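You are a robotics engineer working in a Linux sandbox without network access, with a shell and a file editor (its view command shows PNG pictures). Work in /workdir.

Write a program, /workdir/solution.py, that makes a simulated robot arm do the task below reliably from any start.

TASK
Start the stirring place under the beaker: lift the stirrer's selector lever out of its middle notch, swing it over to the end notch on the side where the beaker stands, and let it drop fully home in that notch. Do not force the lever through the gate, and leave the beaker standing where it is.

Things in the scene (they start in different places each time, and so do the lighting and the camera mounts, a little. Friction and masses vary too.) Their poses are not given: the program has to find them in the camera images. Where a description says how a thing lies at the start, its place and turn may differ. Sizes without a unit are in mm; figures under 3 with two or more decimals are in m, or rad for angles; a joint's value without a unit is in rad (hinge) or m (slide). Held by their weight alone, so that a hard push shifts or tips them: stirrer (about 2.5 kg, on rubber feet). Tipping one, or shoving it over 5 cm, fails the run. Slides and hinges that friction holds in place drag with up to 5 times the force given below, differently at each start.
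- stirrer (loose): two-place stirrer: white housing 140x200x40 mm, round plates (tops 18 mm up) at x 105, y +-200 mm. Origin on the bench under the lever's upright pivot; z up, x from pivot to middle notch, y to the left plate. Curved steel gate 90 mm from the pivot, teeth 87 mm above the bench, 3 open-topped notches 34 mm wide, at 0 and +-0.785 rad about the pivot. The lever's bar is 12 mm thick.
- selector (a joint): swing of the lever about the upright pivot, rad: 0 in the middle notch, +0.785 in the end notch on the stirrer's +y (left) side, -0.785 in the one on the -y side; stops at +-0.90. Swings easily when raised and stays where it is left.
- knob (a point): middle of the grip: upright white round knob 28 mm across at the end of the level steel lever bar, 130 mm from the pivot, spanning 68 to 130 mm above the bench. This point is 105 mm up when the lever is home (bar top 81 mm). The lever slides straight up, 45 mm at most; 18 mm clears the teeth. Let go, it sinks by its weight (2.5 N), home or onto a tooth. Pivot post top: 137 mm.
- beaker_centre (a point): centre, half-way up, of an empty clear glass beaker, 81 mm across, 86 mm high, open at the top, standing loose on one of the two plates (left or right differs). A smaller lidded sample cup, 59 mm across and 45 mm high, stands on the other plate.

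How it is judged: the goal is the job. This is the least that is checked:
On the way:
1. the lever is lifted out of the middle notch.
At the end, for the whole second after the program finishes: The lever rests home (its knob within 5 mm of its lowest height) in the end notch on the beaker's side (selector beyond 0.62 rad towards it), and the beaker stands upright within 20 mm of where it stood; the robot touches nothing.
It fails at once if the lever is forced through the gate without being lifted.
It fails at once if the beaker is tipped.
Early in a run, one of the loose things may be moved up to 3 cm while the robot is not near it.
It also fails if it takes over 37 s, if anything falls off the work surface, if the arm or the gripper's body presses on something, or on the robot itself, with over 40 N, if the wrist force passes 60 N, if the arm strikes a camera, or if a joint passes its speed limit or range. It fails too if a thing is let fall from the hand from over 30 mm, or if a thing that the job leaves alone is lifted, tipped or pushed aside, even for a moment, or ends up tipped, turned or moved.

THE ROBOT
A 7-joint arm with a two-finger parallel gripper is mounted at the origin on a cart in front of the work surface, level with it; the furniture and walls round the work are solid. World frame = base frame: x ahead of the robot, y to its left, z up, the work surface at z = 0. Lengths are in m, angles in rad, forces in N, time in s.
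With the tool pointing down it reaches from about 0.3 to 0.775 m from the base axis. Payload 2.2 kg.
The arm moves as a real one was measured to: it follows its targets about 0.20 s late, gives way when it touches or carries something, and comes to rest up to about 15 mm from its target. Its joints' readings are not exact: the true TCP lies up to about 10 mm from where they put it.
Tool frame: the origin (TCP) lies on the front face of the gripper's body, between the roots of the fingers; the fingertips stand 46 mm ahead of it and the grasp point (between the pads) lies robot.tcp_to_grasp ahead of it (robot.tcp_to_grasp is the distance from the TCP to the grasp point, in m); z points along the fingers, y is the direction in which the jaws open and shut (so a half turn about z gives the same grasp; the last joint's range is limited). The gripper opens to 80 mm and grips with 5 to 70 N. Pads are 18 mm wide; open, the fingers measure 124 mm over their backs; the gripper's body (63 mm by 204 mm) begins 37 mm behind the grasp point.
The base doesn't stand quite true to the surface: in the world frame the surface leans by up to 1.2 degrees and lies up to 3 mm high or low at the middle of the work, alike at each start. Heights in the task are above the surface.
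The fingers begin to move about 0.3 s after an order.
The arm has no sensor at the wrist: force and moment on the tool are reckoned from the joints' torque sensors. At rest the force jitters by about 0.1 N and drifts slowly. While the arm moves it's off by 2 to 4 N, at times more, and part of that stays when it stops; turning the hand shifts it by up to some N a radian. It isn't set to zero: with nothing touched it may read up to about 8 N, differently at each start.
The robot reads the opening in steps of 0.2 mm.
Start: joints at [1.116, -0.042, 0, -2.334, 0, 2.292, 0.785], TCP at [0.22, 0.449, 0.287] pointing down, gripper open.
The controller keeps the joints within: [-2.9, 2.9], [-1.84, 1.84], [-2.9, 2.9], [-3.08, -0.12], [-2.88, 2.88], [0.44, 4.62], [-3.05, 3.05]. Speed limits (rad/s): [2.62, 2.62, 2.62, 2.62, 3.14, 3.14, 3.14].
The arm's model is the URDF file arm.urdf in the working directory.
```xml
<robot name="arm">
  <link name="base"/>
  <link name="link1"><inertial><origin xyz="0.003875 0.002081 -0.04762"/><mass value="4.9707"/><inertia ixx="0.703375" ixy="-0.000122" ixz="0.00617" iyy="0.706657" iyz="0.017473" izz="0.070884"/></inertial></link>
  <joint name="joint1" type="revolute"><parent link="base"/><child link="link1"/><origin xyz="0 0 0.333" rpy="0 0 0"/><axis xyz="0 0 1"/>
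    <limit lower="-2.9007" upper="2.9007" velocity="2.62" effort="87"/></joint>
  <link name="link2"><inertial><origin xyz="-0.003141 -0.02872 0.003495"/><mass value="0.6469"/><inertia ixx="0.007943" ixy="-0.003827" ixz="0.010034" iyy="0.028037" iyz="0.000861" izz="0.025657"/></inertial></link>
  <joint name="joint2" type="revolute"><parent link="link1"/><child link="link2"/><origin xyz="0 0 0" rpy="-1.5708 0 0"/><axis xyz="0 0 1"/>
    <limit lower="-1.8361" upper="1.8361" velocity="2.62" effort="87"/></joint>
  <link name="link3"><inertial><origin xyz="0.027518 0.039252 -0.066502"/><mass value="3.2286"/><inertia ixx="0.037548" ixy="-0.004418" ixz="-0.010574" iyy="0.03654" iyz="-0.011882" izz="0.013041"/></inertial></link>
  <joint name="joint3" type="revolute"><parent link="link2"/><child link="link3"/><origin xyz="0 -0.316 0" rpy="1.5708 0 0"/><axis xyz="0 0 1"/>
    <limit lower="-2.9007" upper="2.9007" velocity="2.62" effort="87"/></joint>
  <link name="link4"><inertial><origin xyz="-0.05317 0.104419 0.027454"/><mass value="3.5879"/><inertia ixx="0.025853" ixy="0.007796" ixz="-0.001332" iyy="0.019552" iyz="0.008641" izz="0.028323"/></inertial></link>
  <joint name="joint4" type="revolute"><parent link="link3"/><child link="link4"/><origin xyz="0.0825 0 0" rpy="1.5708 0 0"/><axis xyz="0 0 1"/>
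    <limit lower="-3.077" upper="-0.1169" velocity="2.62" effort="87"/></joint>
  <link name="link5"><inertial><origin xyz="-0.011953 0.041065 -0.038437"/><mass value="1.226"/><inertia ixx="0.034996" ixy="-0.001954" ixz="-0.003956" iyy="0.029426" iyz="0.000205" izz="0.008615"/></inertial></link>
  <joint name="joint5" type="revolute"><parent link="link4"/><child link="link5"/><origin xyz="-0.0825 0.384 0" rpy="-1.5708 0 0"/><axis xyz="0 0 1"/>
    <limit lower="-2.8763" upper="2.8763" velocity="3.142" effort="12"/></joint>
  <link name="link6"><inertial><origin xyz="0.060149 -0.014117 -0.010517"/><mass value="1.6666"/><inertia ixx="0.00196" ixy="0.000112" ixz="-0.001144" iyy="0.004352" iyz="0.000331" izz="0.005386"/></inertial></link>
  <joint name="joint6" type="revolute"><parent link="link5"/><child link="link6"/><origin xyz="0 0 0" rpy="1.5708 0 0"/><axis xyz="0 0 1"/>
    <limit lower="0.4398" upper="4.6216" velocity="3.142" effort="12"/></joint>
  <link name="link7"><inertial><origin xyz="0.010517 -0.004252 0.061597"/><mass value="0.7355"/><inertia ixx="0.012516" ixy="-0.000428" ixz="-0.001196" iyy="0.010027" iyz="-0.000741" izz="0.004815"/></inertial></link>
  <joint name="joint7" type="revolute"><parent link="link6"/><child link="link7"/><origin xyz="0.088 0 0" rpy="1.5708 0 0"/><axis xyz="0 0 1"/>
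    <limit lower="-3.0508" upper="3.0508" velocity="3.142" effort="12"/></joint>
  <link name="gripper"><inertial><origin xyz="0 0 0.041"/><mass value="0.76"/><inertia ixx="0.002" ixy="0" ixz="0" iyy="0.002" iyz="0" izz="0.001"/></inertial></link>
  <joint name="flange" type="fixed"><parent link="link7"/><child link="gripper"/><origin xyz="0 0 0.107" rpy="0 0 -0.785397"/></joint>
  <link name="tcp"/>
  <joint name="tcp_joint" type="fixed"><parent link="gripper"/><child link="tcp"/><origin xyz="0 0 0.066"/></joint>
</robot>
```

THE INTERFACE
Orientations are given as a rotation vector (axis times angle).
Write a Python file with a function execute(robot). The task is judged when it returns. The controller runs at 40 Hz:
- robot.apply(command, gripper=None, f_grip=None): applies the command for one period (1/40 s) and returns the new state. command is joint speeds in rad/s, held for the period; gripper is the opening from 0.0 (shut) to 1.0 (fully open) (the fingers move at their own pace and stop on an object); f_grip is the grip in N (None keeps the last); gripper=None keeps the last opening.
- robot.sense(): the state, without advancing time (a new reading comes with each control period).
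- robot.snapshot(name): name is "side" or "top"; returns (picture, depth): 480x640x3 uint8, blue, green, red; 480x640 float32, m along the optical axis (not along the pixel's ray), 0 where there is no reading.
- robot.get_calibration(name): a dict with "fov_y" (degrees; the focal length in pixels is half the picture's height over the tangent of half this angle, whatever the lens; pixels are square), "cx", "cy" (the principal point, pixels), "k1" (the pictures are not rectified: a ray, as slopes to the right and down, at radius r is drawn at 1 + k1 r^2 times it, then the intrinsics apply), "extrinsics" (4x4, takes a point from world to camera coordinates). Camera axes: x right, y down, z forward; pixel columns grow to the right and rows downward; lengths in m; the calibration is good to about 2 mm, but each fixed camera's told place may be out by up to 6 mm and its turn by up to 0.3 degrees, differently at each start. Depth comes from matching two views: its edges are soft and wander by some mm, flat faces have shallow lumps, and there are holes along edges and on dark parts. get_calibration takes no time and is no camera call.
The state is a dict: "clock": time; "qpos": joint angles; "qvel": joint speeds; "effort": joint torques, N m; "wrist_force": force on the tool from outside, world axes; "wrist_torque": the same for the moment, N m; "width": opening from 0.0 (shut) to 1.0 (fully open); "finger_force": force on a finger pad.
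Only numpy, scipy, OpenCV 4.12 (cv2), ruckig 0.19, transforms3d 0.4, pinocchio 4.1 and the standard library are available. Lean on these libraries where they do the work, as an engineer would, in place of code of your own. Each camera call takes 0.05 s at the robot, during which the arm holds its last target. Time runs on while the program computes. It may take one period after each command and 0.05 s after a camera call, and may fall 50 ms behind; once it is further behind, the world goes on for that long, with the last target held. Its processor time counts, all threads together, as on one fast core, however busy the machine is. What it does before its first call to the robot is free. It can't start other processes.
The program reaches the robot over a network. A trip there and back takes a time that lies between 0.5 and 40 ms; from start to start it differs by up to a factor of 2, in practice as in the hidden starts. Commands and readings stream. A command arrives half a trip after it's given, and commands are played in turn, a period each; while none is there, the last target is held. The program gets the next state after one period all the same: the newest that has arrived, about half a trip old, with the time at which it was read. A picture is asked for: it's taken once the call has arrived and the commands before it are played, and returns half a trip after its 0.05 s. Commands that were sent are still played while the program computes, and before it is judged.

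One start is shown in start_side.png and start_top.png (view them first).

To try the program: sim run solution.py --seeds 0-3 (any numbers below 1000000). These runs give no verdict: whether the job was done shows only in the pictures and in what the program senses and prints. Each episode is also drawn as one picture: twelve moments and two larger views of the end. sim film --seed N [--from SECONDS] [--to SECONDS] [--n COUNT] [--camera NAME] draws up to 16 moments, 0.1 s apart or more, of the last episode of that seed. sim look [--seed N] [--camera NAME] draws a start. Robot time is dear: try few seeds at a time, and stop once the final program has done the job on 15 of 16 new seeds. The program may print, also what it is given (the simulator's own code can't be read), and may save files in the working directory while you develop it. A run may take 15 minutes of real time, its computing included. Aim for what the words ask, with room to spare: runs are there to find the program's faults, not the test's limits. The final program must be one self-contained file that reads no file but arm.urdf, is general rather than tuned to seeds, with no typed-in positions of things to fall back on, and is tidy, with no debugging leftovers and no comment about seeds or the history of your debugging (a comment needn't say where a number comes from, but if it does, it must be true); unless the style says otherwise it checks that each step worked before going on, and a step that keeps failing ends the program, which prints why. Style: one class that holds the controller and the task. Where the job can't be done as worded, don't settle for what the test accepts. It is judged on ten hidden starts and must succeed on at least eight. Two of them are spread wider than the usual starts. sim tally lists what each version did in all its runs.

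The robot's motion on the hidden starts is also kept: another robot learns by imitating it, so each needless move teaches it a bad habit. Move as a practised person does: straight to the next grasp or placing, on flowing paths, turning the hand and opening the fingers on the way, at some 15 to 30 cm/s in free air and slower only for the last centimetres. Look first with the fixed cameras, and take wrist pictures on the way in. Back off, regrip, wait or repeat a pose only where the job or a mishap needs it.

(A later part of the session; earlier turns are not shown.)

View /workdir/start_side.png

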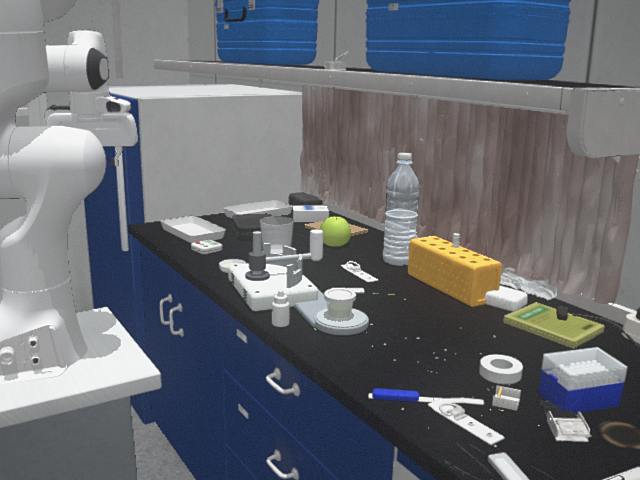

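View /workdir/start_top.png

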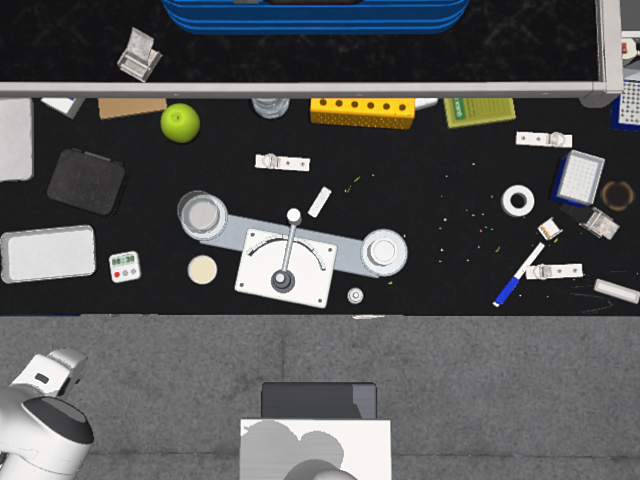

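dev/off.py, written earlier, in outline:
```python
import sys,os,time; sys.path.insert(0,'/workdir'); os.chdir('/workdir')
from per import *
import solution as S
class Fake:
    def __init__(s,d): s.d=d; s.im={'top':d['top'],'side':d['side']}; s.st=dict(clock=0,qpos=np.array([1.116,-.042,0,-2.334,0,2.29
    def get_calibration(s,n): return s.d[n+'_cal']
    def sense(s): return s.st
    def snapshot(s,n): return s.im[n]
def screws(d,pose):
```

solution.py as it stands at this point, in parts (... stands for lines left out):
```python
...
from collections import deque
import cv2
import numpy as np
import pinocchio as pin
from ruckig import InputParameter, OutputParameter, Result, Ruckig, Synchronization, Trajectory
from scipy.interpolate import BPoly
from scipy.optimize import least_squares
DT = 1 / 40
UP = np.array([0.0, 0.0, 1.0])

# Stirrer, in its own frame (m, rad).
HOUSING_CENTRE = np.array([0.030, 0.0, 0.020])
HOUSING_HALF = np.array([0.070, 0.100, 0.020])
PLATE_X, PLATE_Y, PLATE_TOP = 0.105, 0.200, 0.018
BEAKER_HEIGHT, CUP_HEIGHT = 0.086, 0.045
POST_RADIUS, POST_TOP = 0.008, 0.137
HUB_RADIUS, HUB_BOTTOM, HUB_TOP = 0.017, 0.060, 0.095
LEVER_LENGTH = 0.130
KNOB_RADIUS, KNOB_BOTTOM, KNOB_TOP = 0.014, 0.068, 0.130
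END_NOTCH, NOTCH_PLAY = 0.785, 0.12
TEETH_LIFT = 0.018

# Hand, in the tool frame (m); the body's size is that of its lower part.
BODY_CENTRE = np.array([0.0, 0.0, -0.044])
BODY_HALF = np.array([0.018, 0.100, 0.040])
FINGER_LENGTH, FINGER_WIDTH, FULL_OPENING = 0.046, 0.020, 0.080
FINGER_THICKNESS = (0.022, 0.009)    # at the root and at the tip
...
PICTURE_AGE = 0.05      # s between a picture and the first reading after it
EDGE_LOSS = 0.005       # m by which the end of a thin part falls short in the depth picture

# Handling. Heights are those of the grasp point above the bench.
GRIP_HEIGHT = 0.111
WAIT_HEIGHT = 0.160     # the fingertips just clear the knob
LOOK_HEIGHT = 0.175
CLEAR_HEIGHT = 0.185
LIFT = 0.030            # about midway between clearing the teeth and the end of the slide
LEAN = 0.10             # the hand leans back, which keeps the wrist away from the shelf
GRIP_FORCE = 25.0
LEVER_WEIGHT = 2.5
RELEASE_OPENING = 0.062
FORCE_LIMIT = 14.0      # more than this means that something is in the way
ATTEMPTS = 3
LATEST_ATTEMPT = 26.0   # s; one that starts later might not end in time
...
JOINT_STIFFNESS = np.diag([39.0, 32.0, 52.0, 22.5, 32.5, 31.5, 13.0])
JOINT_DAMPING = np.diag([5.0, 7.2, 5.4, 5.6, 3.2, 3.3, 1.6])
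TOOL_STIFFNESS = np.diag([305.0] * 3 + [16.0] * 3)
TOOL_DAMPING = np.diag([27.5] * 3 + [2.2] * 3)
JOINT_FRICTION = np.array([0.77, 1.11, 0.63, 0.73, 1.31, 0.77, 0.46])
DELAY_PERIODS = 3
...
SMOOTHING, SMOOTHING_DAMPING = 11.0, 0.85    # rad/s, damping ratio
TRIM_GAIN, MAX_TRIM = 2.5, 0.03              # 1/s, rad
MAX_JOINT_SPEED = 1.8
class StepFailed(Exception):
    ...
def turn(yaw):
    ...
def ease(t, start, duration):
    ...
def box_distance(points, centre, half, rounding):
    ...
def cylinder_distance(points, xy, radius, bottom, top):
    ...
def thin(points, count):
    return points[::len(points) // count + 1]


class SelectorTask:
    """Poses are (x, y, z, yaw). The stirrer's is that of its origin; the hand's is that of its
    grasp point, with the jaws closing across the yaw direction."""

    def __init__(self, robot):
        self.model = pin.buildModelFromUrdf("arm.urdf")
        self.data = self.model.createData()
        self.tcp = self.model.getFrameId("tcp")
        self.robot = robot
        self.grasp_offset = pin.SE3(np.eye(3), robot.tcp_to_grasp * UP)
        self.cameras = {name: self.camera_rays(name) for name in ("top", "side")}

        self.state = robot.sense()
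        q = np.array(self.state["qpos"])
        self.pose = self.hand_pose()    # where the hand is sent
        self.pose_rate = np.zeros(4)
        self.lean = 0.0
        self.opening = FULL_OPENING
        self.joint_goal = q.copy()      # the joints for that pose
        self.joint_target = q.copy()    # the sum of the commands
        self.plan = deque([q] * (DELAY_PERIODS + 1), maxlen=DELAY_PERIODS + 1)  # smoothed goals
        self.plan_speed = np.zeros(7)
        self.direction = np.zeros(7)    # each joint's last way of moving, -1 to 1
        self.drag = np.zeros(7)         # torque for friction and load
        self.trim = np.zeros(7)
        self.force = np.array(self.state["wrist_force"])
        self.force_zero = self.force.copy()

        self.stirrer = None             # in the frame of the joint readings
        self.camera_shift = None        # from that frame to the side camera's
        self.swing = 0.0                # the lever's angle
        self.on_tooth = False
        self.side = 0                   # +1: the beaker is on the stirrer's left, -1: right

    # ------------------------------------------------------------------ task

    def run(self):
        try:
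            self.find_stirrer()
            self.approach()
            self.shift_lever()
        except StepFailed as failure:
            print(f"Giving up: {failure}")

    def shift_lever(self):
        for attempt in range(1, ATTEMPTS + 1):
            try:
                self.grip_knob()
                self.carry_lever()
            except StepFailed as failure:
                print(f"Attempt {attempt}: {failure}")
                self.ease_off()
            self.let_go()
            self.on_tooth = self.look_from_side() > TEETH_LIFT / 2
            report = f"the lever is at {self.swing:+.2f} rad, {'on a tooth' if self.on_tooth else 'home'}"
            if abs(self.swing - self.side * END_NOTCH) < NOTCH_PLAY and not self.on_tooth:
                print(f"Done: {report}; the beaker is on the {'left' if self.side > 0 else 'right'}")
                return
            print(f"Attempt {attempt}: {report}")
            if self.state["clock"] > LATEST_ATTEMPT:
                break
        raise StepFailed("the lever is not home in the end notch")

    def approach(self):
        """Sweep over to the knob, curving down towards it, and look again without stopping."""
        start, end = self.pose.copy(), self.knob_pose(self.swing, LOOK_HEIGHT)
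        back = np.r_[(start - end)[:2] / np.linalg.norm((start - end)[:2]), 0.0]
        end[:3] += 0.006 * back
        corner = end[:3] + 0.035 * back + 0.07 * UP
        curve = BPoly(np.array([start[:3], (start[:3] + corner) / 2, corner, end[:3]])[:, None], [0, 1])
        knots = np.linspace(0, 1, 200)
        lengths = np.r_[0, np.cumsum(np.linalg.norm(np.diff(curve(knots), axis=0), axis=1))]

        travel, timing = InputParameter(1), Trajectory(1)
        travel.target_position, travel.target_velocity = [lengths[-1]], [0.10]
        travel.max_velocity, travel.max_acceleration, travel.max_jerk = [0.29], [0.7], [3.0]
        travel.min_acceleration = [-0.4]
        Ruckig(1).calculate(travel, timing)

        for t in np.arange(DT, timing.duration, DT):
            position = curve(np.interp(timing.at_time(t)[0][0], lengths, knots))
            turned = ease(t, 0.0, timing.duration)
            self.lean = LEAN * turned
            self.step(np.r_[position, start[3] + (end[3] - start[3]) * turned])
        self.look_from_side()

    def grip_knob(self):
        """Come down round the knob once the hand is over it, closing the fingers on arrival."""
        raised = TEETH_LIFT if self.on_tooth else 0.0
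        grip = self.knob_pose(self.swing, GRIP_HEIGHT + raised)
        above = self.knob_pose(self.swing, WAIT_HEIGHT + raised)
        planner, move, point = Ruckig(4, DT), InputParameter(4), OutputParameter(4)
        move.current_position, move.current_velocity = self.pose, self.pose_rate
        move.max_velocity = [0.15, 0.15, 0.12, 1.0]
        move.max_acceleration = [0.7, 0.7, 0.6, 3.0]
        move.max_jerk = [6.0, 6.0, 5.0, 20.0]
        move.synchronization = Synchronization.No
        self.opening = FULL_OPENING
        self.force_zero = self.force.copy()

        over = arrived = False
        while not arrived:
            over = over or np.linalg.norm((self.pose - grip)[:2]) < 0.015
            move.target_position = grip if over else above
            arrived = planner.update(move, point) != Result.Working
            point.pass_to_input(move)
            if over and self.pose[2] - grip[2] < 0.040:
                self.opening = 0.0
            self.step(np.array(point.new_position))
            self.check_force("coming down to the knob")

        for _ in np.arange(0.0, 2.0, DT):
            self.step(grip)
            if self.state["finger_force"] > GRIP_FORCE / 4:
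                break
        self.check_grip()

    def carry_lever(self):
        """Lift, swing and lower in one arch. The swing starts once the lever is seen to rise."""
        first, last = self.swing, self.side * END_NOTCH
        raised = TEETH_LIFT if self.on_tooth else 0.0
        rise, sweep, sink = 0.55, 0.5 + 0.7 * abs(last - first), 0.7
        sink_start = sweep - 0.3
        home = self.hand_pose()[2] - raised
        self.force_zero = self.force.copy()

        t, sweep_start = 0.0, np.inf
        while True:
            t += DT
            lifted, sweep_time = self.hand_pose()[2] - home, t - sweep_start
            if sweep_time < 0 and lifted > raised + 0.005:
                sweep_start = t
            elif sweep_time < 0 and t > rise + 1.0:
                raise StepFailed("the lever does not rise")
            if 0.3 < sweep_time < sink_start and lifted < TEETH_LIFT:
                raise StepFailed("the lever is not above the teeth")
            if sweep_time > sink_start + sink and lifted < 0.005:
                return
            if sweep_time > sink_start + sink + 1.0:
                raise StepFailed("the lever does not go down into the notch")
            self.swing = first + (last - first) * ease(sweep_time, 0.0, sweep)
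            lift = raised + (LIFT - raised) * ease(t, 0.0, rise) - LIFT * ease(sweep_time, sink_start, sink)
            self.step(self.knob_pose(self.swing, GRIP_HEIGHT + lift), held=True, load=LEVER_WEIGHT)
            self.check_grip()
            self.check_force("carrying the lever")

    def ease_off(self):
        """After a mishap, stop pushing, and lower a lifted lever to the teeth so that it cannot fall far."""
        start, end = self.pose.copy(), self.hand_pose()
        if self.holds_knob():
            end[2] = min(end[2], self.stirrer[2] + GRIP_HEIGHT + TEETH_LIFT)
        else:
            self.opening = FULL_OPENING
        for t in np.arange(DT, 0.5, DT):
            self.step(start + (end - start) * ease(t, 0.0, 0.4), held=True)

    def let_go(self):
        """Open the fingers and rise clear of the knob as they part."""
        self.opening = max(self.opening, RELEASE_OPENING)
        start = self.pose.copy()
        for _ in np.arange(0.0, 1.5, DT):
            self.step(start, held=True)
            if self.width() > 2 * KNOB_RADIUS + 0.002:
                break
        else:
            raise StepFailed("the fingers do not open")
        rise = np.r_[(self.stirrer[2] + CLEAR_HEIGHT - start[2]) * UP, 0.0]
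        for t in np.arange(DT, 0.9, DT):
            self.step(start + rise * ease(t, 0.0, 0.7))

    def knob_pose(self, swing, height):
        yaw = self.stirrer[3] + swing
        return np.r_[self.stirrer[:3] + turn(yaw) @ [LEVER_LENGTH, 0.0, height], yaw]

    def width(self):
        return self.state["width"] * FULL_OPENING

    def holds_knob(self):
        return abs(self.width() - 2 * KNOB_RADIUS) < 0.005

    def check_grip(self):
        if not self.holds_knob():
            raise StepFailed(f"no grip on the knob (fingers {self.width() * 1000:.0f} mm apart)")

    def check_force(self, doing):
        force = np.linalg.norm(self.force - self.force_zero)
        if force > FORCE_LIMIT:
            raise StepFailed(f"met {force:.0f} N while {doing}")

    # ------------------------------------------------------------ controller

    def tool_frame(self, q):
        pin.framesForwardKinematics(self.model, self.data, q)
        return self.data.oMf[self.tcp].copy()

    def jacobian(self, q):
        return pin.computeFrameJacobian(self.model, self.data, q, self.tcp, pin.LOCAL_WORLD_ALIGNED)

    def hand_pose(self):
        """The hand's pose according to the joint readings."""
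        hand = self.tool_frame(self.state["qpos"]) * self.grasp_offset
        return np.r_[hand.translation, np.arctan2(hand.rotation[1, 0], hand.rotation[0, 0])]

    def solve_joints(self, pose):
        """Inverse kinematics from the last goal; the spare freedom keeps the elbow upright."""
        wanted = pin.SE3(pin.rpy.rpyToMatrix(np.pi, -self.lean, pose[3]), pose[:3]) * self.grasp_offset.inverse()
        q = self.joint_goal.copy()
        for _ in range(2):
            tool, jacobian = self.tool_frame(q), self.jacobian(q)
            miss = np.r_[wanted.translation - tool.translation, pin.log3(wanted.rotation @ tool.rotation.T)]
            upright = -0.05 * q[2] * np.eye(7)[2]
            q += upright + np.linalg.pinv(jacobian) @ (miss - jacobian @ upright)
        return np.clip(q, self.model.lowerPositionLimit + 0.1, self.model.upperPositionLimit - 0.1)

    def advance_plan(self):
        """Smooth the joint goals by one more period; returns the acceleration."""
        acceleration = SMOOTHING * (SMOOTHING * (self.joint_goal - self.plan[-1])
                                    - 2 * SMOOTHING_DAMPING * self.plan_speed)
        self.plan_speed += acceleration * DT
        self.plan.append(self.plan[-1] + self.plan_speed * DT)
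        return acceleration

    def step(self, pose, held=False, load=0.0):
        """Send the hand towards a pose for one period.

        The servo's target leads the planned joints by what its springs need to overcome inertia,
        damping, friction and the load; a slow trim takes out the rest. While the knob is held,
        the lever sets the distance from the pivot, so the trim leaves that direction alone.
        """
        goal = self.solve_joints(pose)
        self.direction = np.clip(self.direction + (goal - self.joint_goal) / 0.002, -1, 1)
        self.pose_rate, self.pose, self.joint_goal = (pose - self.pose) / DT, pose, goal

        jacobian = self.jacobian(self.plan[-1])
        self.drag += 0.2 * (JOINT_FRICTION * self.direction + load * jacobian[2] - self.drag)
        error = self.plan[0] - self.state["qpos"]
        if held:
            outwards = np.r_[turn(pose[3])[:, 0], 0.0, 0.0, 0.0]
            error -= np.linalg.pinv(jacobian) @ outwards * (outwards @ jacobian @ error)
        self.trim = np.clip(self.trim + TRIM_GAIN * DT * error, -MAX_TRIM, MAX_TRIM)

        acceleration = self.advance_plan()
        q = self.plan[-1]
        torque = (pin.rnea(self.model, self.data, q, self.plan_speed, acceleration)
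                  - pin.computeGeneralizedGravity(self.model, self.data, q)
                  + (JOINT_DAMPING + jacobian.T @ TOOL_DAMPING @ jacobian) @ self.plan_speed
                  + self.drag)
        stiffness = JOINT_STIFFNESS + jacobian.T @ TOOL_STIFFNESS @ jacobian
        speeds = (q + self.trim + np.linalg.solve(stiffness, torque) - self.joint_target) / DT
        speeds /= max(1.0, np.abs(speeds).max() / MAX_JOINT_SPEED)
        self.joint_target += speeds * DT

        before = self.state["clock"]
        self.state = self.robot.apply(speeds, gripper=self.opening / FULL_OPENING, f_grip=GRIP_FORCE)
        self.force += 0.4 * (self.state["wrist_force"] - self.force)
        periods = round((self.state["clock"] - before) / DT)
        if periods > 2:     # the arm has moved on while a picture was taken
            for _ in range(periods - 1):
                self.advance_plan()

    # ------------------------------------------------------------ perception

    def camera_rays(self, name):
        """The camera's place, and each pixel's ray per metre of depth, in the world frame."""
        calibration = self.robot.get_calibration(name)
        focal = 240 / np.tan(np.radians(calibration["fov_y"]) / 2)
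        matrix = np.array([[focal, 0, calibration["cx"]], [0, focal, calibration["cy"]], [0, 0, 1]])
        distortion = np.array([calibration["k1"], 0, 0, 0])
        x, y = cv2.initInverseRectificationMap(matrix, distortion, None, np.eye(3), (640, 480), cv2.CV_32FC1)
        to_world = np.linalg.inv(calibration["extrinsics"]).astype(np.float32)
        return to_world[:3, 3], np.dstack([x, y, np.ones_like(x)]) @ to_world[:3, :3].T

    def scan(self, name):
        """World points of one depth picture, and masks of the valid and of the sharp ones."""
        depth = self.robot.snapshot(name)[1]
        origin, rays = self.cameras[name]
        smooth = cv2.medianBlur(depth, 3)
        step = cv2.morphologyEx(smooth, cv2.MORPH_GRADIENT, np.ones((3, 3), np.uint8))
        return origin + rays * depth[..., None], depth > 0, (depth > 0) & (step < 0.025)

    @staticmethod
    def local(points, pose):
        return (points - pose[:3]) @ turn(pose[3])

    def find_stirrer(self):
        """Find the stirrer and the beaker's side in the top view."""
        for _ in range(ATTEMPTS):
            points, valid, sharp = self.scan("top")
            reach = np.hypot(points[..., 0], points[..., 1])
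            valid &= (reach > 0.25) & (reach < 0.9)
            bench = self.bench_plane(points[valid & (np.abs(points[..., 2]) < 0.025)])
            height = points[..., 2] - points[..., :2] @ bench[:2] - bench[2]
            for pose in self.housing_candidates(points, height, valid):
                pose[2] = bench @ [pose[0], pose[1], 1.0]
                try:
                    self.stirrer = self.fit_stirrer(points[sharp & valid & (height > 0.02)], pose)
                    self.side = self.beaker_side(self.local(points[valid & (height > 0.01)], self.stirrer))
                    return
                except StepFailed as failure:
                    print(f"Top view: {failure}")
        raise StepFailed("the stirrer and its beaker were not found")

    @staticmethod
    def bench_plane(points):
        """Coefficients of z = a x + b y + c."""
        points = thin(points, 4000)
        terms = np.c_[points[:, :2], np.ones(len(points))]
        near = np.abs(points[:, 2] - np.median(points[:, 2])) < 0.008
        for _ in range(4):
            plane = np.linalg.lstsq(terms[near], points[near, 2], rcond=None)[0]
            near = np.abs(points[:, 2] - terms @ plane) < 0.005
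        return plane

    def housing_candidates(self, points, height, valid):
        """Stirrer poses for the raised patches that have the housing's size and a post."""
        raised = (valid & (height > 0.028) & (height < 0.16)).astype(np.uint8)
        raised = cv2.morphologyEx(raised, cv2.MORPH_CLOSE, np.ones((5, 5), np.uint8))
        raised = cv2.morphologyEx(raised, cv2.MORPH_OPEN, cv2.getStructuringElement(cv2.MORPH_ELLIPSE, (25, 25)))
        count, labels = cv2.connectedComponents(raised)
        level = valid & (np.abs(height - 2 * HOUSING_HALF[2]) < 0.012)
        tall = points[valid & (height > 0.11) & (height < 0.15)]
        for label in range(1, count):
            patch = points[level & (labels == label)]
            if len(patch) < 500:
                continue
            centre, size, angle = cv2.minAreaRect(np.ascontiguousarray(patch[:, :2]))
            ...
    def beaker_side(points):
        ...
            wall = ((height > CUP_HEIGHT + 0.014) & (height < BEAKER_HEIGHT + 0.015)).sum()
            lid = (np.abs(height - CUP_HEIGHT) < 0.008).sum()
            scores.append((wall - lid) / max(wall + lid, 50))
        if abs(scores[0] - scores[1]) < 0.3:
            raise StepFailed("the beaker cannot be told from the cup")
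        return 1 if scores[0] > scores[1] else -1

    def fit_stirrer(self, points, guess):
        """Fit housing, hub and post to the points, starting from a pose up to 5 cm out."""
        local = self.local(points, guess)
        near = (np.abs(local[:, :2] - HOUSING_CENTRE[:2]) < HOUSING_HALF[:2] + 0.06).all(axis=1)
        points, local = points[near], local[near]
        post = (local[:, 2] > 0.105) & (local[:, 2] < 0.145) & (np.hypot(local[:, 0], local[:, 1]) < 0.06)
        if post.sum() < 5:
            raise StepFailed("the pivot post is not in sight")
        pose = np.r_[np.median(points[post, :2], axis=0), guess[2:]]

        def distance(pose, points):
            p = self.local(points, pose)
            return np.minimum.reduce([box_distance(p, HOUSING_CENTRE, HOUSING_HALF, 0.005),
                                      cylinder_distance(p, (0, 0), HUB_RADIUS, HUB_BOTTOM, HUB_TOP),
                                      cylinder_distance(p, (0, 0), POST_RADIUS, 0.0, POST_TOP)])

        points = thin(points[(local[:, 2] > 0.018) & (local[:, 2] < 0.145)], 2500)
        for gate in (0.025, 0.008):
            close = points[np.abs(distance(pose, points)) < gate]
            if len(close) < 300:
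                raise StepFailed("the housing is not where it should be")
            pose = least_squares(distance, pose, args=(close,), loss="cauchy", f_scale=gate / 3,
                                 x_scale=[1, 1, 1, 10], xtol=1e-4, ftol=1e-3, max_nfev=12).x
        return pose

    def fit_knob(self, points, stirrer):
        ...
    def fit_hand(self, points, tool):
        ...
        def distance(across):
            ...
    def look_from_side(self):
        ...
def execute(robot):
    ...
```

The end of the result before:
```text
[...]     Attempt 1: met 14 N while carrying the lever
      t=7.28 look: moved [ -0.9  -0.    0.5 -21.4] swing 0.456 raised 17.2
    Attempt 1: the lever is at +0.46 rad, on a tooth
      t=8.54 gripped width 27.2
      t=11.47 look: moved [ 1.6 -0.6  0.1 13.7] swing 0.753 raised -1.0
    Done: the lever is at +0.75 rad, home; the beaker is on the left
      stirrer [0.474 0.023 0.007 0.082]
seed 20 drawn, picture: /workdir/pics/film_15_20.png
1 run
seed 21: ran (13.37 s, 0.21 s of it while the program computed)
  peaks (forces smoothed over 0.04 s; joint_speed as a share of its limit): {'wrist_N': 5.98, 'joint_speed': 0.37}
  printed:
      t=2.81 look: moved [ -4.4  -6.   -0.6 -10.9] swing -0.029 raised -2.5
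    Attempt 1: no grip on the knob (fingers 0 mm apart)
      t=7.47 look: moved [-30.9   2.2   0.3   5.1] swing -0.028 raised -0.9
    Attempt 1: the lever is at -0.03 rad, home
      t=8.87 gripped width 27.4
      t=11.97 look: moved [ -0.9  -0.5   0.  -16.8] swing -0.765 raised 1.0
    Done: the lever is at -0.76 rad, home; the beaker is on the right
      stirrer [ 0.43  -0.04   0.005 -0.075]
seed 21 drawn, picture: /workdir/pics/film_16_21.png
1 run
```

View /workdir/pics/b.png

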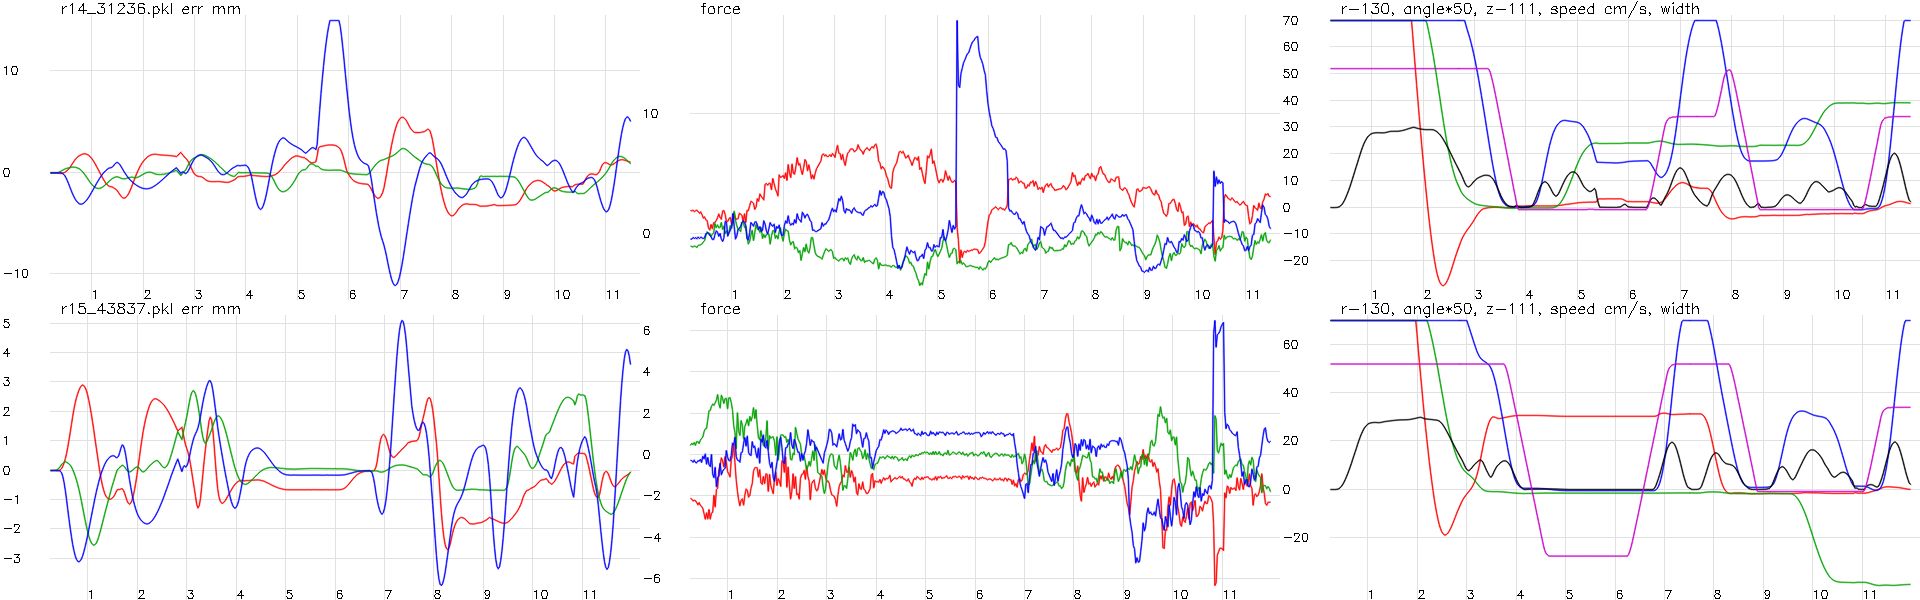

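```bash
cd /workdir; cat > dev/edit4.py <<'E'
s=open('solution.py').read()
def between(a,b,new):
    global s
    i=s.index(a); j=s.index(b,i); s=s[:i]+new+s[j:]
def rep(a,b):
    global s
    assert a in s,a
    s=s.replace(a,b)
between('    @staticmethod\n    def beaker_side','    def fit_stirrer','''    @staticmethod
    def hollow_depth(points, side):
        """How far the middle of the vessel on a plate lies below its rim."""
        over = points[np.hypot(points[:, 0] - PLATE_X, points[:, 1] - side * PLATE_Y) < 0.07]
        vessel = over[over[:, 2] > PLATE_TOP + 0.025]
        if len(vessel) < 30:
            raise StepFailed("a plate looks empty")
        centre = np.percentile(vessel[:, :2], [5, 95], axis=0).mean(axis=0)
        middle = over[np.argsort(np.linalg.norm(over[:, :2] - centre, axis=1))[:100]]
        return np.percentile(vessel[:, 2], 95) - np.median(middle[:, 2])

    def beaker_side(self, points):
        """The beaker is open at the top, and the cup has a lid."""
        difference = self.hollow_depth(points, 1) - self.hollow_depth(points, -1)
        if abs(difference) < 0.015:
            raise StepFailed("the beaker cannot be told from the cup")
        return 1 if difference > 0 else -1

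''')
rep('BEAKER_HEIGHT, CUP_HEIGHT = 0.086, 0.045\n','')
rep('> GRIP_FORCE / 4:','> GRIP_FORCE / 4 or self.width() < KNOB_RADIUS:')
rep("KNOB_RADIUS, KNOB_BOTTOM, KNOB_TOP = 0.014, 0.068, 0.130","KNOB_RADIUS, KNOB_TOP = 0.014, 0.130")
rep("LIFT = 0.030            #","LIFT = 0.030            #")
open('solution.py','w').write(s)
E
python dev/edit4.py; cd dev; cat > bs.py <<'E'
from off import *
for f in files('c')+files('h')+files('r'):
    d=load(f)
    if 'top' not in d: d['top']=d['shots'][0][3]; d['side']=None
    k=S.SelectorTask(Fake(d)); k.find_stirrer(); P,v,_=k.scan('top'); p=k.local(P[v],k.stirrer)
    print(k.side,np.array([k.hollow_depth(p,1),k.hollow_depth(p,-1)])*1000,k.stirrer*1000)
E
python bs.py; cat ../solution.py; awk 'length>120' ../solution.py
```

```text
-1 [ 4.1 57.7] [474.6 117.5  -1.3 168.4]
-1 [ 5.5 58.8] [ 456.1  -44.4    5.7 -136.4]
-1 [ 4.7 55.3] [455.4 -36.8   1.   27.7]
-1 [ 4.4 55.3] [ 463.6  -45.6    7.2 -153.6]
1 [56.9  5. ] [470.    6.9   1.7 -40.3]
-1 [ 5.2 53.9] [451.  -96.    6.8  61.1]
-1 [ 5.3 55. ] [ 466.5  -45.1   -1.9 -161.9]
1 [57.7  5.4] [437.4 -49.5   4.8 -61.3]
-1 [ 3.1 54.5] [450.3 -60.8   5.9  -3.1]
1 [59.4  4.2] [456.5 108.3   3.8 116.4]
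1 [54.4  5.1] [440.9  87.    2.    8.9]
1 [54.7  4.1] [ 451.3   49.8    3.3 -173.5]
-1 [ 4.7 53.8] [ 448.9 -113.2   -2.8 -150.4]
1 [58.4  5.4] [ 485.8   59.1   -3.2 -148.5]
1 [54.6  4.5] [468.1  21.7   5.5  81.2]
-1 [ 5.  56.9] [434.4 -34.    5.  -52.6]
"""Move the stirrer's selector lever to the end notch on the beaker's side.

The top camera finds the stirrer and the beaker. On the way in, one side picture shows the
hand and the stirrer together, which cancels the errors of the camera and of the joint
readings and catches a stirrer that has been moved. The hand grips the knob with its jaws
across the lever, lifts it, turns with it about the pivot and sets it down in the notch.
"""
from collections import deque

import cv2
import numpy as np
import pinocchio as pin
from ruckig import InputParameter, OutputParameter, Result, Ruckig, Synchronization, Trajectory
from scipy.interpolate import BPoly
from scipy.optimize import least_squares

DT = 1 / 40
UP = np.array([0.0, 0.0, 1.0])

# Stirrer, in its own frame (m, rad).
HOUSING_CENTRE = np.array([0.030, 0.0, 0.020])
HOUSING_HALF = np.array([0.070, 0.100, 0.020])
PLATE_X, PLATE_Y, PLATE_TOP = 0.105, 0.200, 0.018
POST_RADIUS, POST_TOP = 0.008, 0.137
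HUB_RADIUS, HUB_BOTTOM, HUB_TOP = 0.017, 0.060, 0.095
LEVER_LENGTH = 0.130
KNOB_RADIUS, KNOB_TOP = 0.014, 0.130
END_NOTCH, NOTCH_PLAY = 0.785, 0.12
TEETH_LIFT = 0.018

# Hand, in the tool frame (m); the body's size is that of its lower part.
BODY_CENTRE = np.array([0.0, 0.0, -0.044])
BODY_HALF = np.array([0.018, 0.100, 0.040])
FINGER_LENGTH, FINGER_WIDTH, FULL_OPENING = 0.046, 0.020, 0.080
FINGER_THICKNESS = (0.022, 0.009)    # at the root and at the tip

# Cameras.
PICTURE_AGE = 0.05      # s between a picture and the first reading after it
EDGE_LOSS = 0.005       # m by which the end of a thin part falls short in the depth picture

# Handling. Heights are those of the grasp point above the bench.
GRIP_HEIGHT = 0.111
WAIT_HEIGHT = 0.160     # the fingertips just clear the knob
LOOK_HEIGHT = 0.175
CLEAR_HEIGHT = 0.185
LIFT = 0.030            # about midway between clearing the teeth and the end of the slide
LEAN = 0.10             # the hand leans back, which keeps the wrist away from the shelf
GRIP_FORCE = 25.0
LEVER_WEIGHT = 2.5
RELEASE_OPENING = 0.062
FORCE_LIMIT = 14.0      # more than this means that something is in the way
ATTEMPTS = 3
LATEST_ATTEMPT = 26.0   # s; one that starts later might not end in time

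# The arm's servo, fitted to recorded free motion: springs and dampers in the joints and at
# the tool, dry friction in the joints, and a delay.
JOINT_STIFFNESS = np.diag([39.0, 32.0, 52.0, 22.5, 32.5, 31.5, 13.0])
JOINT_DAMPING = np.diag([5.0, 7.2, 5.4, 5.6, 3.2, 3.3, 1.6])
TOOL_STIFFNESS = np.diag([305.0] * 3 + [16.0] * 3)
TOOL_DAMPING = np.diag([27.5] * 3 + [2.2] * 3)
JOINT_FRICTION = np.array([0.77, 1.11, 0.63, 0.73, 1.31, 0.77, 0.46])
DELAY_PERIODS = 3

# Tracking.
SMOOTHING, SMOOTHING_DAMPING = 11.0, 0.85    # rad/s, damping ratio
TRIM_GAIN, MAX_TRIM = 2.5, 0.03              # 1/s, rad
MAX_JOINT_SPEED = 1.8


class StepFailed(Exception):
    """A step did not have its expected outcome."""


def turn(yaw):
    return pin.rpy.rpyToMatrix(0.0, 0.0, yaw)


def ease(t, start, duration):
    """Minimum-jerk step from 0 to 1."""
    u = min(max((t - start) / duration, 0.0), 1.0)
    return u ** 3 * (10 - 15 * u + 6 * u * u)


def box_distance(points, centre, half, rounding):
    """Signed distance to a box with rounded edges."""
    d = np.abs(points - centre) - half + rounding
    return np.linalg.norm(np.maximum(d, 0), axis=1) + np.minimum(d.max(axis=1), 0) - rounding


def cylinder_distance(points, xy, radius, bottom, top):
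    """Signed distance to an upright cylinder."""
    across = np.hypot(points[:, 0] - xy[0], points[:, 1] - xy[1]) - radius
    along = np.maximum(bottom - points[:, 2], points[:, 2] - top)
    outside = np.hypot(np.maximum(across, 0), np.maximum(along, 0))
    return outside + np.minimum(np.maximum(across, along), 0)


def thin(points, count):
    return points[::len(points) // count + 1]


class SelectorTask:
    """Poses are (x, y, z, yaw). The stirrer's is that of its origin; the hand's is that of its
    grasp point, with the jaws closing across the yaw direction."""

    def __init__(self, robot):
        self.model = pin.buildModelFromUrdf("arm.urdf")
        self.data = self.model.createData()
        self.tcp = self.model.getFrameId("tcp")
        self.robot = robot
        self.grasp_offset = pin.SE3(np.eye(3), robot.tcp_to_grasp * UP)
        self.cameras = {name: self.camera_rays(name) for name in ("top", "side")}

        self.state = robot.sense()
        q = np.array(self.state["qpos"])
        self.pose = self.hand_pose()    # where the hand is sent
        self.pose_rate = np.zeros(4)
        self.lean = 0.0
        self.opening = FULL_OPENING
        self.joint_goal = q.copy()      # the joints for that pose
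        self.joint_target = q.copy()    # the sum of the commands
        self.plan = deque([q] * (DELAY_PERIODS + 1), maxlen=DELAY_PERIODS + 1)  # smoothed goals
        self.plan_speed = np.zeros(7)
        self.direction = np.zeros(7)    # each joint's last way of moving, -1 to 1
        self.drag = np.zeros(7)         # torque for friction and load
        self.trim = np.zeros(7)
        self.force = np.array(self.state["wrist_force"])
        self.force_zero = self.force.copy()

        self.stirrer = None             # in the frame of the joint readings
        self.camera_shift = None        # from that frame to the side camera's
        self.swing = 0.0                # the lever's angle
        self.on_tooth = False
        self.side = 0                   # +1: the beaker is on the stirrer's left, -1: right

    # ------------------------------------------------------------------ task

    def run(self):
        try:
            self.find_stirrer()
            self.approach()
            self.shift_lever()
        except StepFailed as failure:
            print(f"Giving up: {failure}")

    def shift_lever(self):
        for attempt in range(1, ATTEMPTS + 1):
            try:
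                self.grip_knob()
                self.carry_lever()
            except StepFailed as failure:
                print(f"Attempt {attempt}: {failure}")
                self.ease_off()
            self.let_go()
            self.on_tooth = self.look_from_side() > TEETH_LIFT / 2
            report = f"the lever is at {self.swing:+.2f} rad, {'on a tooth' if self.on_tooth else 'home'}"
            if abs(self.swing - self.side * END_NOTCH) < NOTCH_PLAY and not self.on_tooth:
                print(f"Done: {report}; the beaker is on the {'left' if self.side > 0 else 'right'}")
                return
            print(f"Attempt {attempt}: {report}")
            if self.state["clock"] > LATEST_ATTEMPT:
                break
        raise StepFailed("the lever is not home in the end notch")

    def approach(self):
        """Sweep over to the knob, curving down towards it, and look again without stopping."""
        start, end = self.pose.copy(), self.knob_pose(self.swing, LOOK_HEIGHT)
        back = np.r_[(start - end)[:2] / np.linalg.norm((start - end)[:2]), 0.0]
        end[:3] += 0.006 * back
        corner = end[:3] + 0.035 * back + 0.07 * UP
        curve = BPoly(np.array([start[:3], (start[:3] + corner) / 2, corner, end[:3]])[:, None], [0, 1])
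        knots = np.linspace(0, 1, 200)
        lengths = np.r_[0, np.cumsum(np.linalg.norm(np.diff(curve(knots), axis=0), axis=1))]

        travel, timing = InputParameter(1), Trajectory(1)
        travel.target_position, travel.target_velocity = [lengths[-1]], [0.10]
        travel.max_velocity, travel.max_acceleration, travel.max_jerk = [0.29], [0.7], [3.0]
        travel.min_acceleration = [-0.4]
        Ruckig(1).calculate(travel, timing)

        for t in np.arange(DT, timing.duration, DT):
            position = curve(np.interp(timing.at_time(t)[0][0], lengths, knots))
            turned = ease(t, 0.0, timing.duration)
            self.lean = LEAN * turned
            self.step(np.r_[position, start[3] + (end[3] - start[3]) * turned])
        self.look_from_side()

    def grip_knob(self):
        """Come down round the knob once the hand is over it, closing the fingers on arrival."""
        raised = TEETH_LIFT if self.on_tooth else 0.0
        grip = self.knob_pose(self.swing, GRIP_HEIGHT + raised)
        above = self.knob_pose(self.swing, WAIT_HEIGHT + raised)
        planner, move, point = Ruckig(4, DT), InputParameter(4), OutputParameter(4)
        move.current_position, move.current_velocity = self.pose, self.pose_rate
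        move.max_velocity = [0.15, 0.15, 0.12, 1.0]
        move.max_acceleration = [0.7, 0.7, 0.6, 3.0]
        move.max_jerk = [6.0, 6.0, 5.0, 20.0]
        move.synchronization = Synchronization.No
        self.opening = FULL_OPENING
        self.force_zero = self.force.copy()

        over = arrived = False
        while not arrived:
            over = over or np.linalg.norm((self.pose - grip)[:2]) < 0.015
            move.target_position = grip if over else above
            arrived = planner.update(move, point) != Result.Working
            point.pass_to_input(move)
            if over and self.pose[2] - grip[2] < 0.040:
                self.opening = 0.0
            self.step(np.array(point.new_position))
            self.check_force("coming down to the knob")

        for _ in np.arange(0.0, 2.0, DT):
            self.step(grip)
            if self.state["finger_force"] > GRIP_FORCE / 4 or self.width() < KNOB_RADIUS:
                break
        self.check_grip()

    def carry_lever(self):
        """Lift, swing and lower in one arch. The swing starts once the lever is seen to rise."""
        first, last = self.swing, self.side * END_NOTCH
        raised = TEETH_LIFT if self.on_tooth else 0.0
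        rise, sweep, sink = 0.55, 0.5 + 0.7 * abs(last - first), 0.7
        sink_start = sweep - 0.3
        home = self.hand_pose()[2] - raised
        self.force_zero = self.force.copy()

        t, sweep_start = 0.0, np.inf
        while True:
            t += DT
            lifted, sweep_time = self.hand_pose()[2] - home, t - sweep_start
            if sweep_time < 0 and lifted > raised + 0.005:
                sweep_start = t
            elif sweep_time < 0 and t > rise + 1.0:
                raise StepFailed("the lever does not rise")
            if 0.3 < sweep_time < sink_start and lifted < TEETH_LIFT:
                raise StepFailed("the lever is not above the teeth")
            if sweep_time > sink_start + sink and lifted < 0.005:
                return
            if sweep_time > sink_start + sink + 1.0:
                raise StepFailed("the lever does not go down into the notch")
            self.swing = first + (last - first) * ease(sweep_time, 0.0, sweep)
            lift = raised + (LIFT - raised) * ease(t, 0.0, rise) - LIFT * ease(sweep_time, sink_start, sink)
            self.step(self.knob_pose(self.swing, GRIP_HEIGHT + lift), held=True, load=LEVER_WEIGHT)
            self.check_grip()
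            self.check_force("carrying the lever")

    def ease_off(self):
        """After a mishap, stop pushing, and lower a lifted lever to the teeth so that it cannot fall far."""
        start, end = self.pose.copy(), self.hand_pose()
        if self.holds_knob():
            end[2] = min(end[2], self.stirrer[2] + GRIP_HEIGHT + TEETH_LIFT)
        else:
            self.opening = FULL_OPENING
        for t in np.arange(DT, 0.5, DT):
            self.step(start + (end - start) * ease(t, 0.0, 0.4), held=True)

    def let_go(self):
        """Open the fingers and rise clear of the knob as they part."""
        self.opening = max(self.opening, RELEASE_OPENING)
        start = self.pose.copy()
        for _ in np.arange(0.0, 1.5, DT):
            self.step(start, held=True)
            if self.width() > 2 * KNOB_RADIUS + 0.002:
                break
        else:
            raise StepFailed("the fingers do not open")
        rise = np.r_[(self.stirrer[2] + CLEAR_HEIGHT - start[2]) * UP, 0.0]
        for t in np.arange(DT, 0.9, DT):
            self.step(start + rise * ease(t, 0.0, 0.7))

    def knob_pose(self, swing, height):
        yaw = self.stirrer[3] + swing
        return np.r_[self.stirrer[:3] + turn(yaw) @ [LEVER_LENGTH, 0.0, height], yaw]

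    def width(self):
        return self.state["width"] * FULL_OPENING

    def holds_knob(self):
        return abs(self.width() - 2 * KNOB_RADIUS) < 0.005

    def check_grip(self):
        if not self.holds_knob():
            raise StepFailed(f"no grip on the knob (fingers {self.width() * 1000:.0f} mm apart)")

    def check_force(self, doing):
        force = np.linalg.norm(self.force - self.force_zero)
        if force > FORCE_LIMIT:
            raise StepFailed(f"met {force:.0f} N while {doing}")

    # ------------------------------------------------------------ controller

    def tool_frame(self, q):
        pin.framesForwardKinematics(self.model, self.data, q)
        return self.data.oMf[self.tcp].copy()

    def jacobian(self, q):
        return pin.computeFrameJacobian(self.model, self.data, q, self.tcp, pin.LOCAL_WORLD_ALIGNED)

    def hand_pose(self):
        """The hand's pose according to the joint readings."""
        hand = self.tool_frame(self.state["qpos"]) * self.grasp_offset
        return np.r_[hand.translation, np.arctan2(hand.rotation[1, 0], hand.rotation[0, 0])]

    def solve_joints(self, pose):
        """Inverse kinematics from the last goal; the spare freedom keeps the elbow upright."""
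        wanted = pin.SE3(pin.rpy.rpyToMatrix(np.pi, -self.lean, pose[3]), pose[:3]) * self.grasp_offset.inverse()
        q = self.joint_goal.copy()
        for _ in range(2):
            tool, jacobian = self.tool_frame(q), self.jacobian(q)
            miss = np.r_[wanted.translation - tool.translation, pin.log3(wanted.rotation @ tool.rotation.T)]
            upright = -0.05 * q[2] * np.eye(7)[2]
            q += upright + np.linalg.pinv(jacobian) @ (miss - jacobian @ upright)
        return np.clip(q, self.model.lowerPositionLimit + 0.1, self.model.upperPositionLimit - 0.1)

    def advance_plan(self):
        """Smooth the joint goals by one more period; returns the acceleration."""
        acceleration = SMOOTHING * (SMOOTHING * (self.joint_goal - self.plan[-1])
                                    - 2 * SMOOTHING_DAMPING * self.plan_speed)
        self.plan_speed += acceleration * DT
        self.plan.append(self.plan[-1] + self.plan_speed * DT)
        return acceleration

    def step(self, pose, held=False, load=0.0):
        """Send the hand towards a pose for one period.

        The servo's target leads the planned joints by what its springs need to overcome inertia,
        damping, friction and the load; a slow trim takes out the rest. While the knob is held,
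        the lever sets the distance from the pivot, so the trim leaves that direction alone.
        """
        goal = self.solve_joints(pose)
        self.direction = np.clip(self.direction + (goal - self.joint_goal) / 0.002, -1, 1)
        self.pose_rate, self.pose, self.joint_goal = (pose - self.pose) / DT, pose, goal

        jacobian = self.jacobian(self.plan[-1])
        self.drag += 0.2 * (JOINT_FRICTION * self.direction + load * jacobian[2] - self.drag)
        error = self.plan[0] - self.state["qpos"]
        if held:
            outwards = np.r_[turn(pose[3])[:, 0], 0.0, 0.0, 0.0]
            error -= np.linalg.pinv(jacobian) @ outwards * (outwards @ jacobian @ error)
        self.trim = np.clip(self.trim + TRIM_GAIN * DT * error, -MAX_TRIM, MAX_TRIM)

        acceleration = self.advance_plan()
        q = self.plan[-1]
        torque = (pin.rnea(self.model, self.data, q, self.plan_speed, acceleration)
                  - pin.computeGeneralizedGravity(self.model, self.data, q)
                  + (JOINT_DAMPING + jacobian.T @ TOOL_DAMPING @ jacobian) @ self.plan_speed
                  + self.drag)
        stiffness = JOINT_STIFFNESS + jacobian.T @ TOOL_STIFFNESS @ jacobian
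        speeds = (q + self.trim + np.linalg.solve(stiffness, torque) - self.joint_target) / DT
        speeds /= max(1.0, np.abs(speeds).max() / MAX_JOINT_SPEED)
        self.joint_target += speeds * DT

        before = self.state["clock"]
        self.state = self.robot.apply(speeds, gripper=self.opening / FULL_OPENING, f_grip=GRIP_FORCE)
        self.force += 0.4 * (self.state["wrist_force"] - self.force)
        periods = round((self.state["clock"] - before) / DT)
        if periods > 2:     # the arm has moved on while a picture was taken
            for _ in range(periods - 1):
                self.advance_plan()

    # ------------------------------------------------------------ perception

    def camera_rays(self, name):
        """The camera's place, and each pixel's ray per metre of depth, in the world frame."""
        calibration = self.robot.get_calibration(name)
        focal = 240 / np.tan(np.radians(calibration["fov_y"]) / 2)
        matrix = np.array([[focal, 0, calibration["cx"]], [0, focal, calibration["cy"]], [0, 0, 1]])
        distortion = np.array([calibration["k1"], 0, 0, 0])
        x, y = cv2.initInverseRectificationMap(matrix, distortion, None, np.eye(3), (640, 480), cv2.CV_32FC1)
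        to_world = np.linalg.inv(calibration["extrinsics"]).astype(np.float32)
        return to_world[:3, 3], np.dstack([x, y, np.ones_like(x)]) @ to_world[:3, :3].T

    def scan(self, name):
        """World points of one depth picture, and masks of the valid and of the sharp ones."""
        depth = self.robot.snapshot(name)[1]
        origin, rays = self.cameras[name]
        smooth = cv2.medianBlur(depth, 3)
        step = cv2.morphologyEx(smooth, cv2.MORPH_GRADIENT, np.ones((3, 3), np.uint8))
        return origin + rays * depth[..., None], depth > 0, (depth > 0) & (step < 0.025)

    @staticmethod
    def local(points, pose):
        return (points - pose[:3]) @ turn(pose[3])

    def find_stirrer(self):
        """Find the stirrer and the beaker's side in the top view."""
        for _ in range(ATTEMPTS):
            points, valid, sharp = self.scan("top")
            reach = np.hypot(points[..., 0], points[..., 1])
            valid &= (reach > 0.25) & (reach < 0.9)
            bench = self.bench_plane(points[valid & (np.abs(points[..., 2]) < 0.025)])
            height = points[..., 2] - points[..., :2] @ bench[:2] - bench[2]
            for pose in self.housing_candidates(points, height, valid):
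                pose[2] = bench @ [pose[0], pose[1], 1.0]
                try:
                    self.stirrer = self.fit_stirrer(points[sharp & valid & (height > 0.02)], pose)
                    self.side = self.beaker_side(self.local(points[valid & (height > 0.01)], self.stirrer))
                    return
                except StepFailed as failure:
                    print(f"Top view: {failure}")
        raise StepFailed("the stirrer and its beaker were not found")

    @staticmethod
    def bench_plane(points):
        """Coefficients of z = a x + b y + c."""
        points = thin(points, 4000)
        terms = np.c_[points[:, :2], np.ones(len(points))]
        near = np.abs(points[:, 2] - np.median(points[:, 2])) < 0.008
        for _ in range(4):
            plane = np.linalg.lstsq(terms[near], points[near, 2], rcond=None)[0]
            near = np.abs(points[:, 2] - terms @ plane) < 0.005
        return plane

    def housing_candidates(self, points, height, valid):
        """Stirrer poses for the raised patches that have the housing's size and a post."""
        raised = (valid & (height > 0.028) & (height < 0.16)).astype(np.uint8)
        raised = cv2.morphologyEx(raised, cv2.MORPH_CLOSE, np.ones((5, 5), np.uint8))
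        raised = cv2.morphologyEx(raised, cv2.MORPH_OPEN, cv2.getStructuringElement(cv2.MORPH_ELLIPSE, (25, 25)))
        count, labels = cv2.connectedComponents(raised)
        level = valid & (np.abs(height - 2 * HOUSING_HALF[2]) < 0.012)
        tall = points[valid & (height > 0.11) & (height < 0.15)]
        for label in range(1, count):
            patch = points[level & (labels == label)]
            if len(patch) < 500:
                continue
            centre, size, angle = cv2.minAreaRect(np.ascontiguousarray(patch[:, :2]))
            if np.abs(np.sort(size) - 2 * HOUSING_HALF[:2]).max() > 0.035:
                continue
            short_side = np.radians(angle) + (np.pi / 2 if size[0] > size[1] else 0.0)
            for yaw in (short_side, short_side + np.pi):
                pivot = np.array(centre) - HOUSING_CENTRE[0] * turn(yaw)[:2, 0]
                if (np.linalg.norm(tall[:, :2] - pivot, axis=1) < 0.025).sum() >= 8:
                    yield np.r_[pivot, 0.0, (yaw + np.pi) % (2 * np.pi) - np.pi]

    @staticmethod
    def hollow_depth(points, side):
        """How far the middle of the vessel on a plate lies below its rim."""
        over = points[np.hypot(points[:, 0] - PLATE_X, points[:, 1] - side * PLATE_Y) < 0.07]
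        vessel = over[over[:, 2] > PLATE_TOP + 0.025]
        if len(vessel) < 30:
            raise StepFailed("a plate looks empty")
        centre = np.percentile(vessel[:, :2], [5, 95], axis=0).mean(axis=0)
        middle = over[np.argsort(np.linalg.norm(over[:, :2] - centre, axis=1))[:100]]
        return np.percentile(vessel[:, 2], 95) - np.median(middle[:, 2])

    def beaker_side(self, points):
        """The beaker is open at the top, and the cup has a lid."""
        difference = self.hollow_depth(points, 1) - self.hollow_depth(points, -1)
        if abs(difference) < 0.015:
            raise StepFailed("the beaker cannot be told from the cup")
        return 1 if difference > 0 else -1

    def fit_stirrer(self, points, guess):
        """Fit housing, hub and post to the points, starting from a pose up to 5 cm out."""
        local = self.local(points, guess)
        near = (np.abs(local[:, :2] - HOUSING_CENTRE[:2]) < HOUSING_HALF[:2] + 0.06).all(axis=1)
        points, local = points[near], local[near]
        post = (local[:, 2] > 0.105) & (local[:, 2] < 0.145) & (np.hypot(local[:, 0], local[:, 1]) < 0.06)
        if post.sum() < 5:
            raise StepFailed("the pivot post is not in sight")
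        pose = np.r_[np.median(points[post, :2], axis=0), guess[2:]]

        def distance(pose, points):
            p = self.local(points, pose)
            return np.minimum.reduce([box_distance(p, HOUSING_CENTRE, HOUSING_HALF, 0.005),
                                      cylinder_distance(p, (0, 0), HUB_RADIUS, HUB_BOTTOM, HUB_TOP),
                                      cylinder_distance(p, (0, 0), POST_RADIUS, 0.0, POST_TOP)])

        points = thin(points[(local[:, 2] > 0.018) & (local[:, 2] < 0.145)], 2500)
        for gate in (0.025, 0.008):
            close = points[np.abs(distance(pose, points)) < gate]
            if len(close) < 300:
                raise StepFailed("the housing is not where it should be")
            pose = least_squares(distance, pose, args=(close,), loss="cauchy", f_scale=gate / 3,
                                 x_scale=[1, 1, 1, 10], xtol=1e-4, ftol=1e-3, max_nfev=12).x
        return pose

    def fit_knob(self, points, stirrer):
        """The lever's swing and its height above home."""
        p = self.local(points, stirrer)
        ring = np.abs(np.hypot(p[:, 0], p[:, 1]) - LEVER_LENGTH) < 0.022
        p = p[ring & (p[:, 0] > 0.05) & (p[:, 2] > 0.108) & (p[:, 2] < KNOB_TOP + TEETH_LIFT + 0.012)]
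        stem = p[p[:, 2] < KNOB_TOP]
        if len(stem) < 8:
            raise StepFailed("the knob is not in sight")
        face = np.median(stem[:, :2], axis=0)
        sight = face - self.local(self.cameras["side"][0], stirrer)[:2]
        centre = face + 0.7 * KNOB_RADIUS * sight / np.linalg.norm(sight)
        knob = p[np.linalg.norm(p[:, :2] - centre, axis=1) < KNOB_RADIUS + 0.006]
        if len(knob) < 8:
            raise StepFailed("the knob is not in sight")
        return np.arctan2(centre[1], centre[0]), np.percentile(knob[:, 2], 97) + EDGE_LOSS - KNOB_TOP

    def fit_hand(self, points, tool):
        """How far the open hand is seen from where the joint readings put it."""
        p = (points - tool.translation) @ tool.rotation
        p = p[(np.abs(p[:, :2]) < BODY_HALF[:2] + 0.025).all(axis=1) & (p[:, 2] > -0.045) & (p[:, 2] < 0.062)]
        if len(p) < 200:
            raise StepFailed("the hand is not in sight")
        tips = p[(np.abs(p[:, 0]) < 0.025) & (np.abs(p[:, 1]) < 0.075) & (p[:, 2] > 0.015), 2]
        along = np.percentile(tips, 95) + EDGE_LOSS - FINGER_LENGTH if len(tips) >= 15 else 0.0
        along = np.clip(along, -0.012, 0.012)

        def distance(across):
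            at = p - np.r_[across, along]
            thickness = np.interp(at[:, 2], [0.0, FINGER_LENGTH], FINGER_THICKNESS)
            finger = np.c_[at[:, 0], np.abs(at[:, 1]) - (FULL_OPENING + thickness) / 2, at[:, 2] - FINGER_LENGTH / 2]
            half = np.c_[np.full(len(at), FINGER_WIDTH), thickness, np.full(len(at), FINGER_LENGTH)] / 2
            return np.minimum(box_distance(at, BODY_CENTRE, BODY_HALF, 0.008), box_distance(finger, 0.0, half, 0.002))

        across = least_squares(distance, np.zeros(2), loss="cauchy", f_scale=0.003, x_scale=0.01,
                               ftol=1e-3, max_nfev=15).x
        if np.linalg.norm(across) > 0.03:
            raise StepFailed("the hand is not seen where it should be")
        return tool.rotation @ np.r_[across, along]

    def look_from_side(self):
        """Place the stirrer and its lever relative to the hand, which the first picture also shows.

        Returns the lever's height above home.
        """
        for _ in range(ATTEMPTS):
            points, _, sharp = self.scan("side")
            state = self.robot.sense()
            points = points[sharp & (np.abs(points[..., 0] - self.stirrer[0]) < 0.25)
                            & (np.abs(points[..., 1] - self.stirrer[1]) < 0.3)]
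            try:
                if self.camera_shift is None:
                    tool = self.tool_frame(state["qpos"] - PICTURE_AGE * state["qvel"])
                    self.camera_shift = self.fit_hand(points, tool)
                points = points - self.camera_shift
                stirrer = self.fit_stirrer(points, self.stirrer)
                self.swing, raised = self.fit_knob(points, stirrer)
                self.stirrer = stirrer
                return raised
            except StepFailed as failure:
                print(f"Side view: {failure}")
        raise StepFailed("the side camera does not show the hand and the lever")


def execute(robot):
    SelectorTask(robot).run()
```

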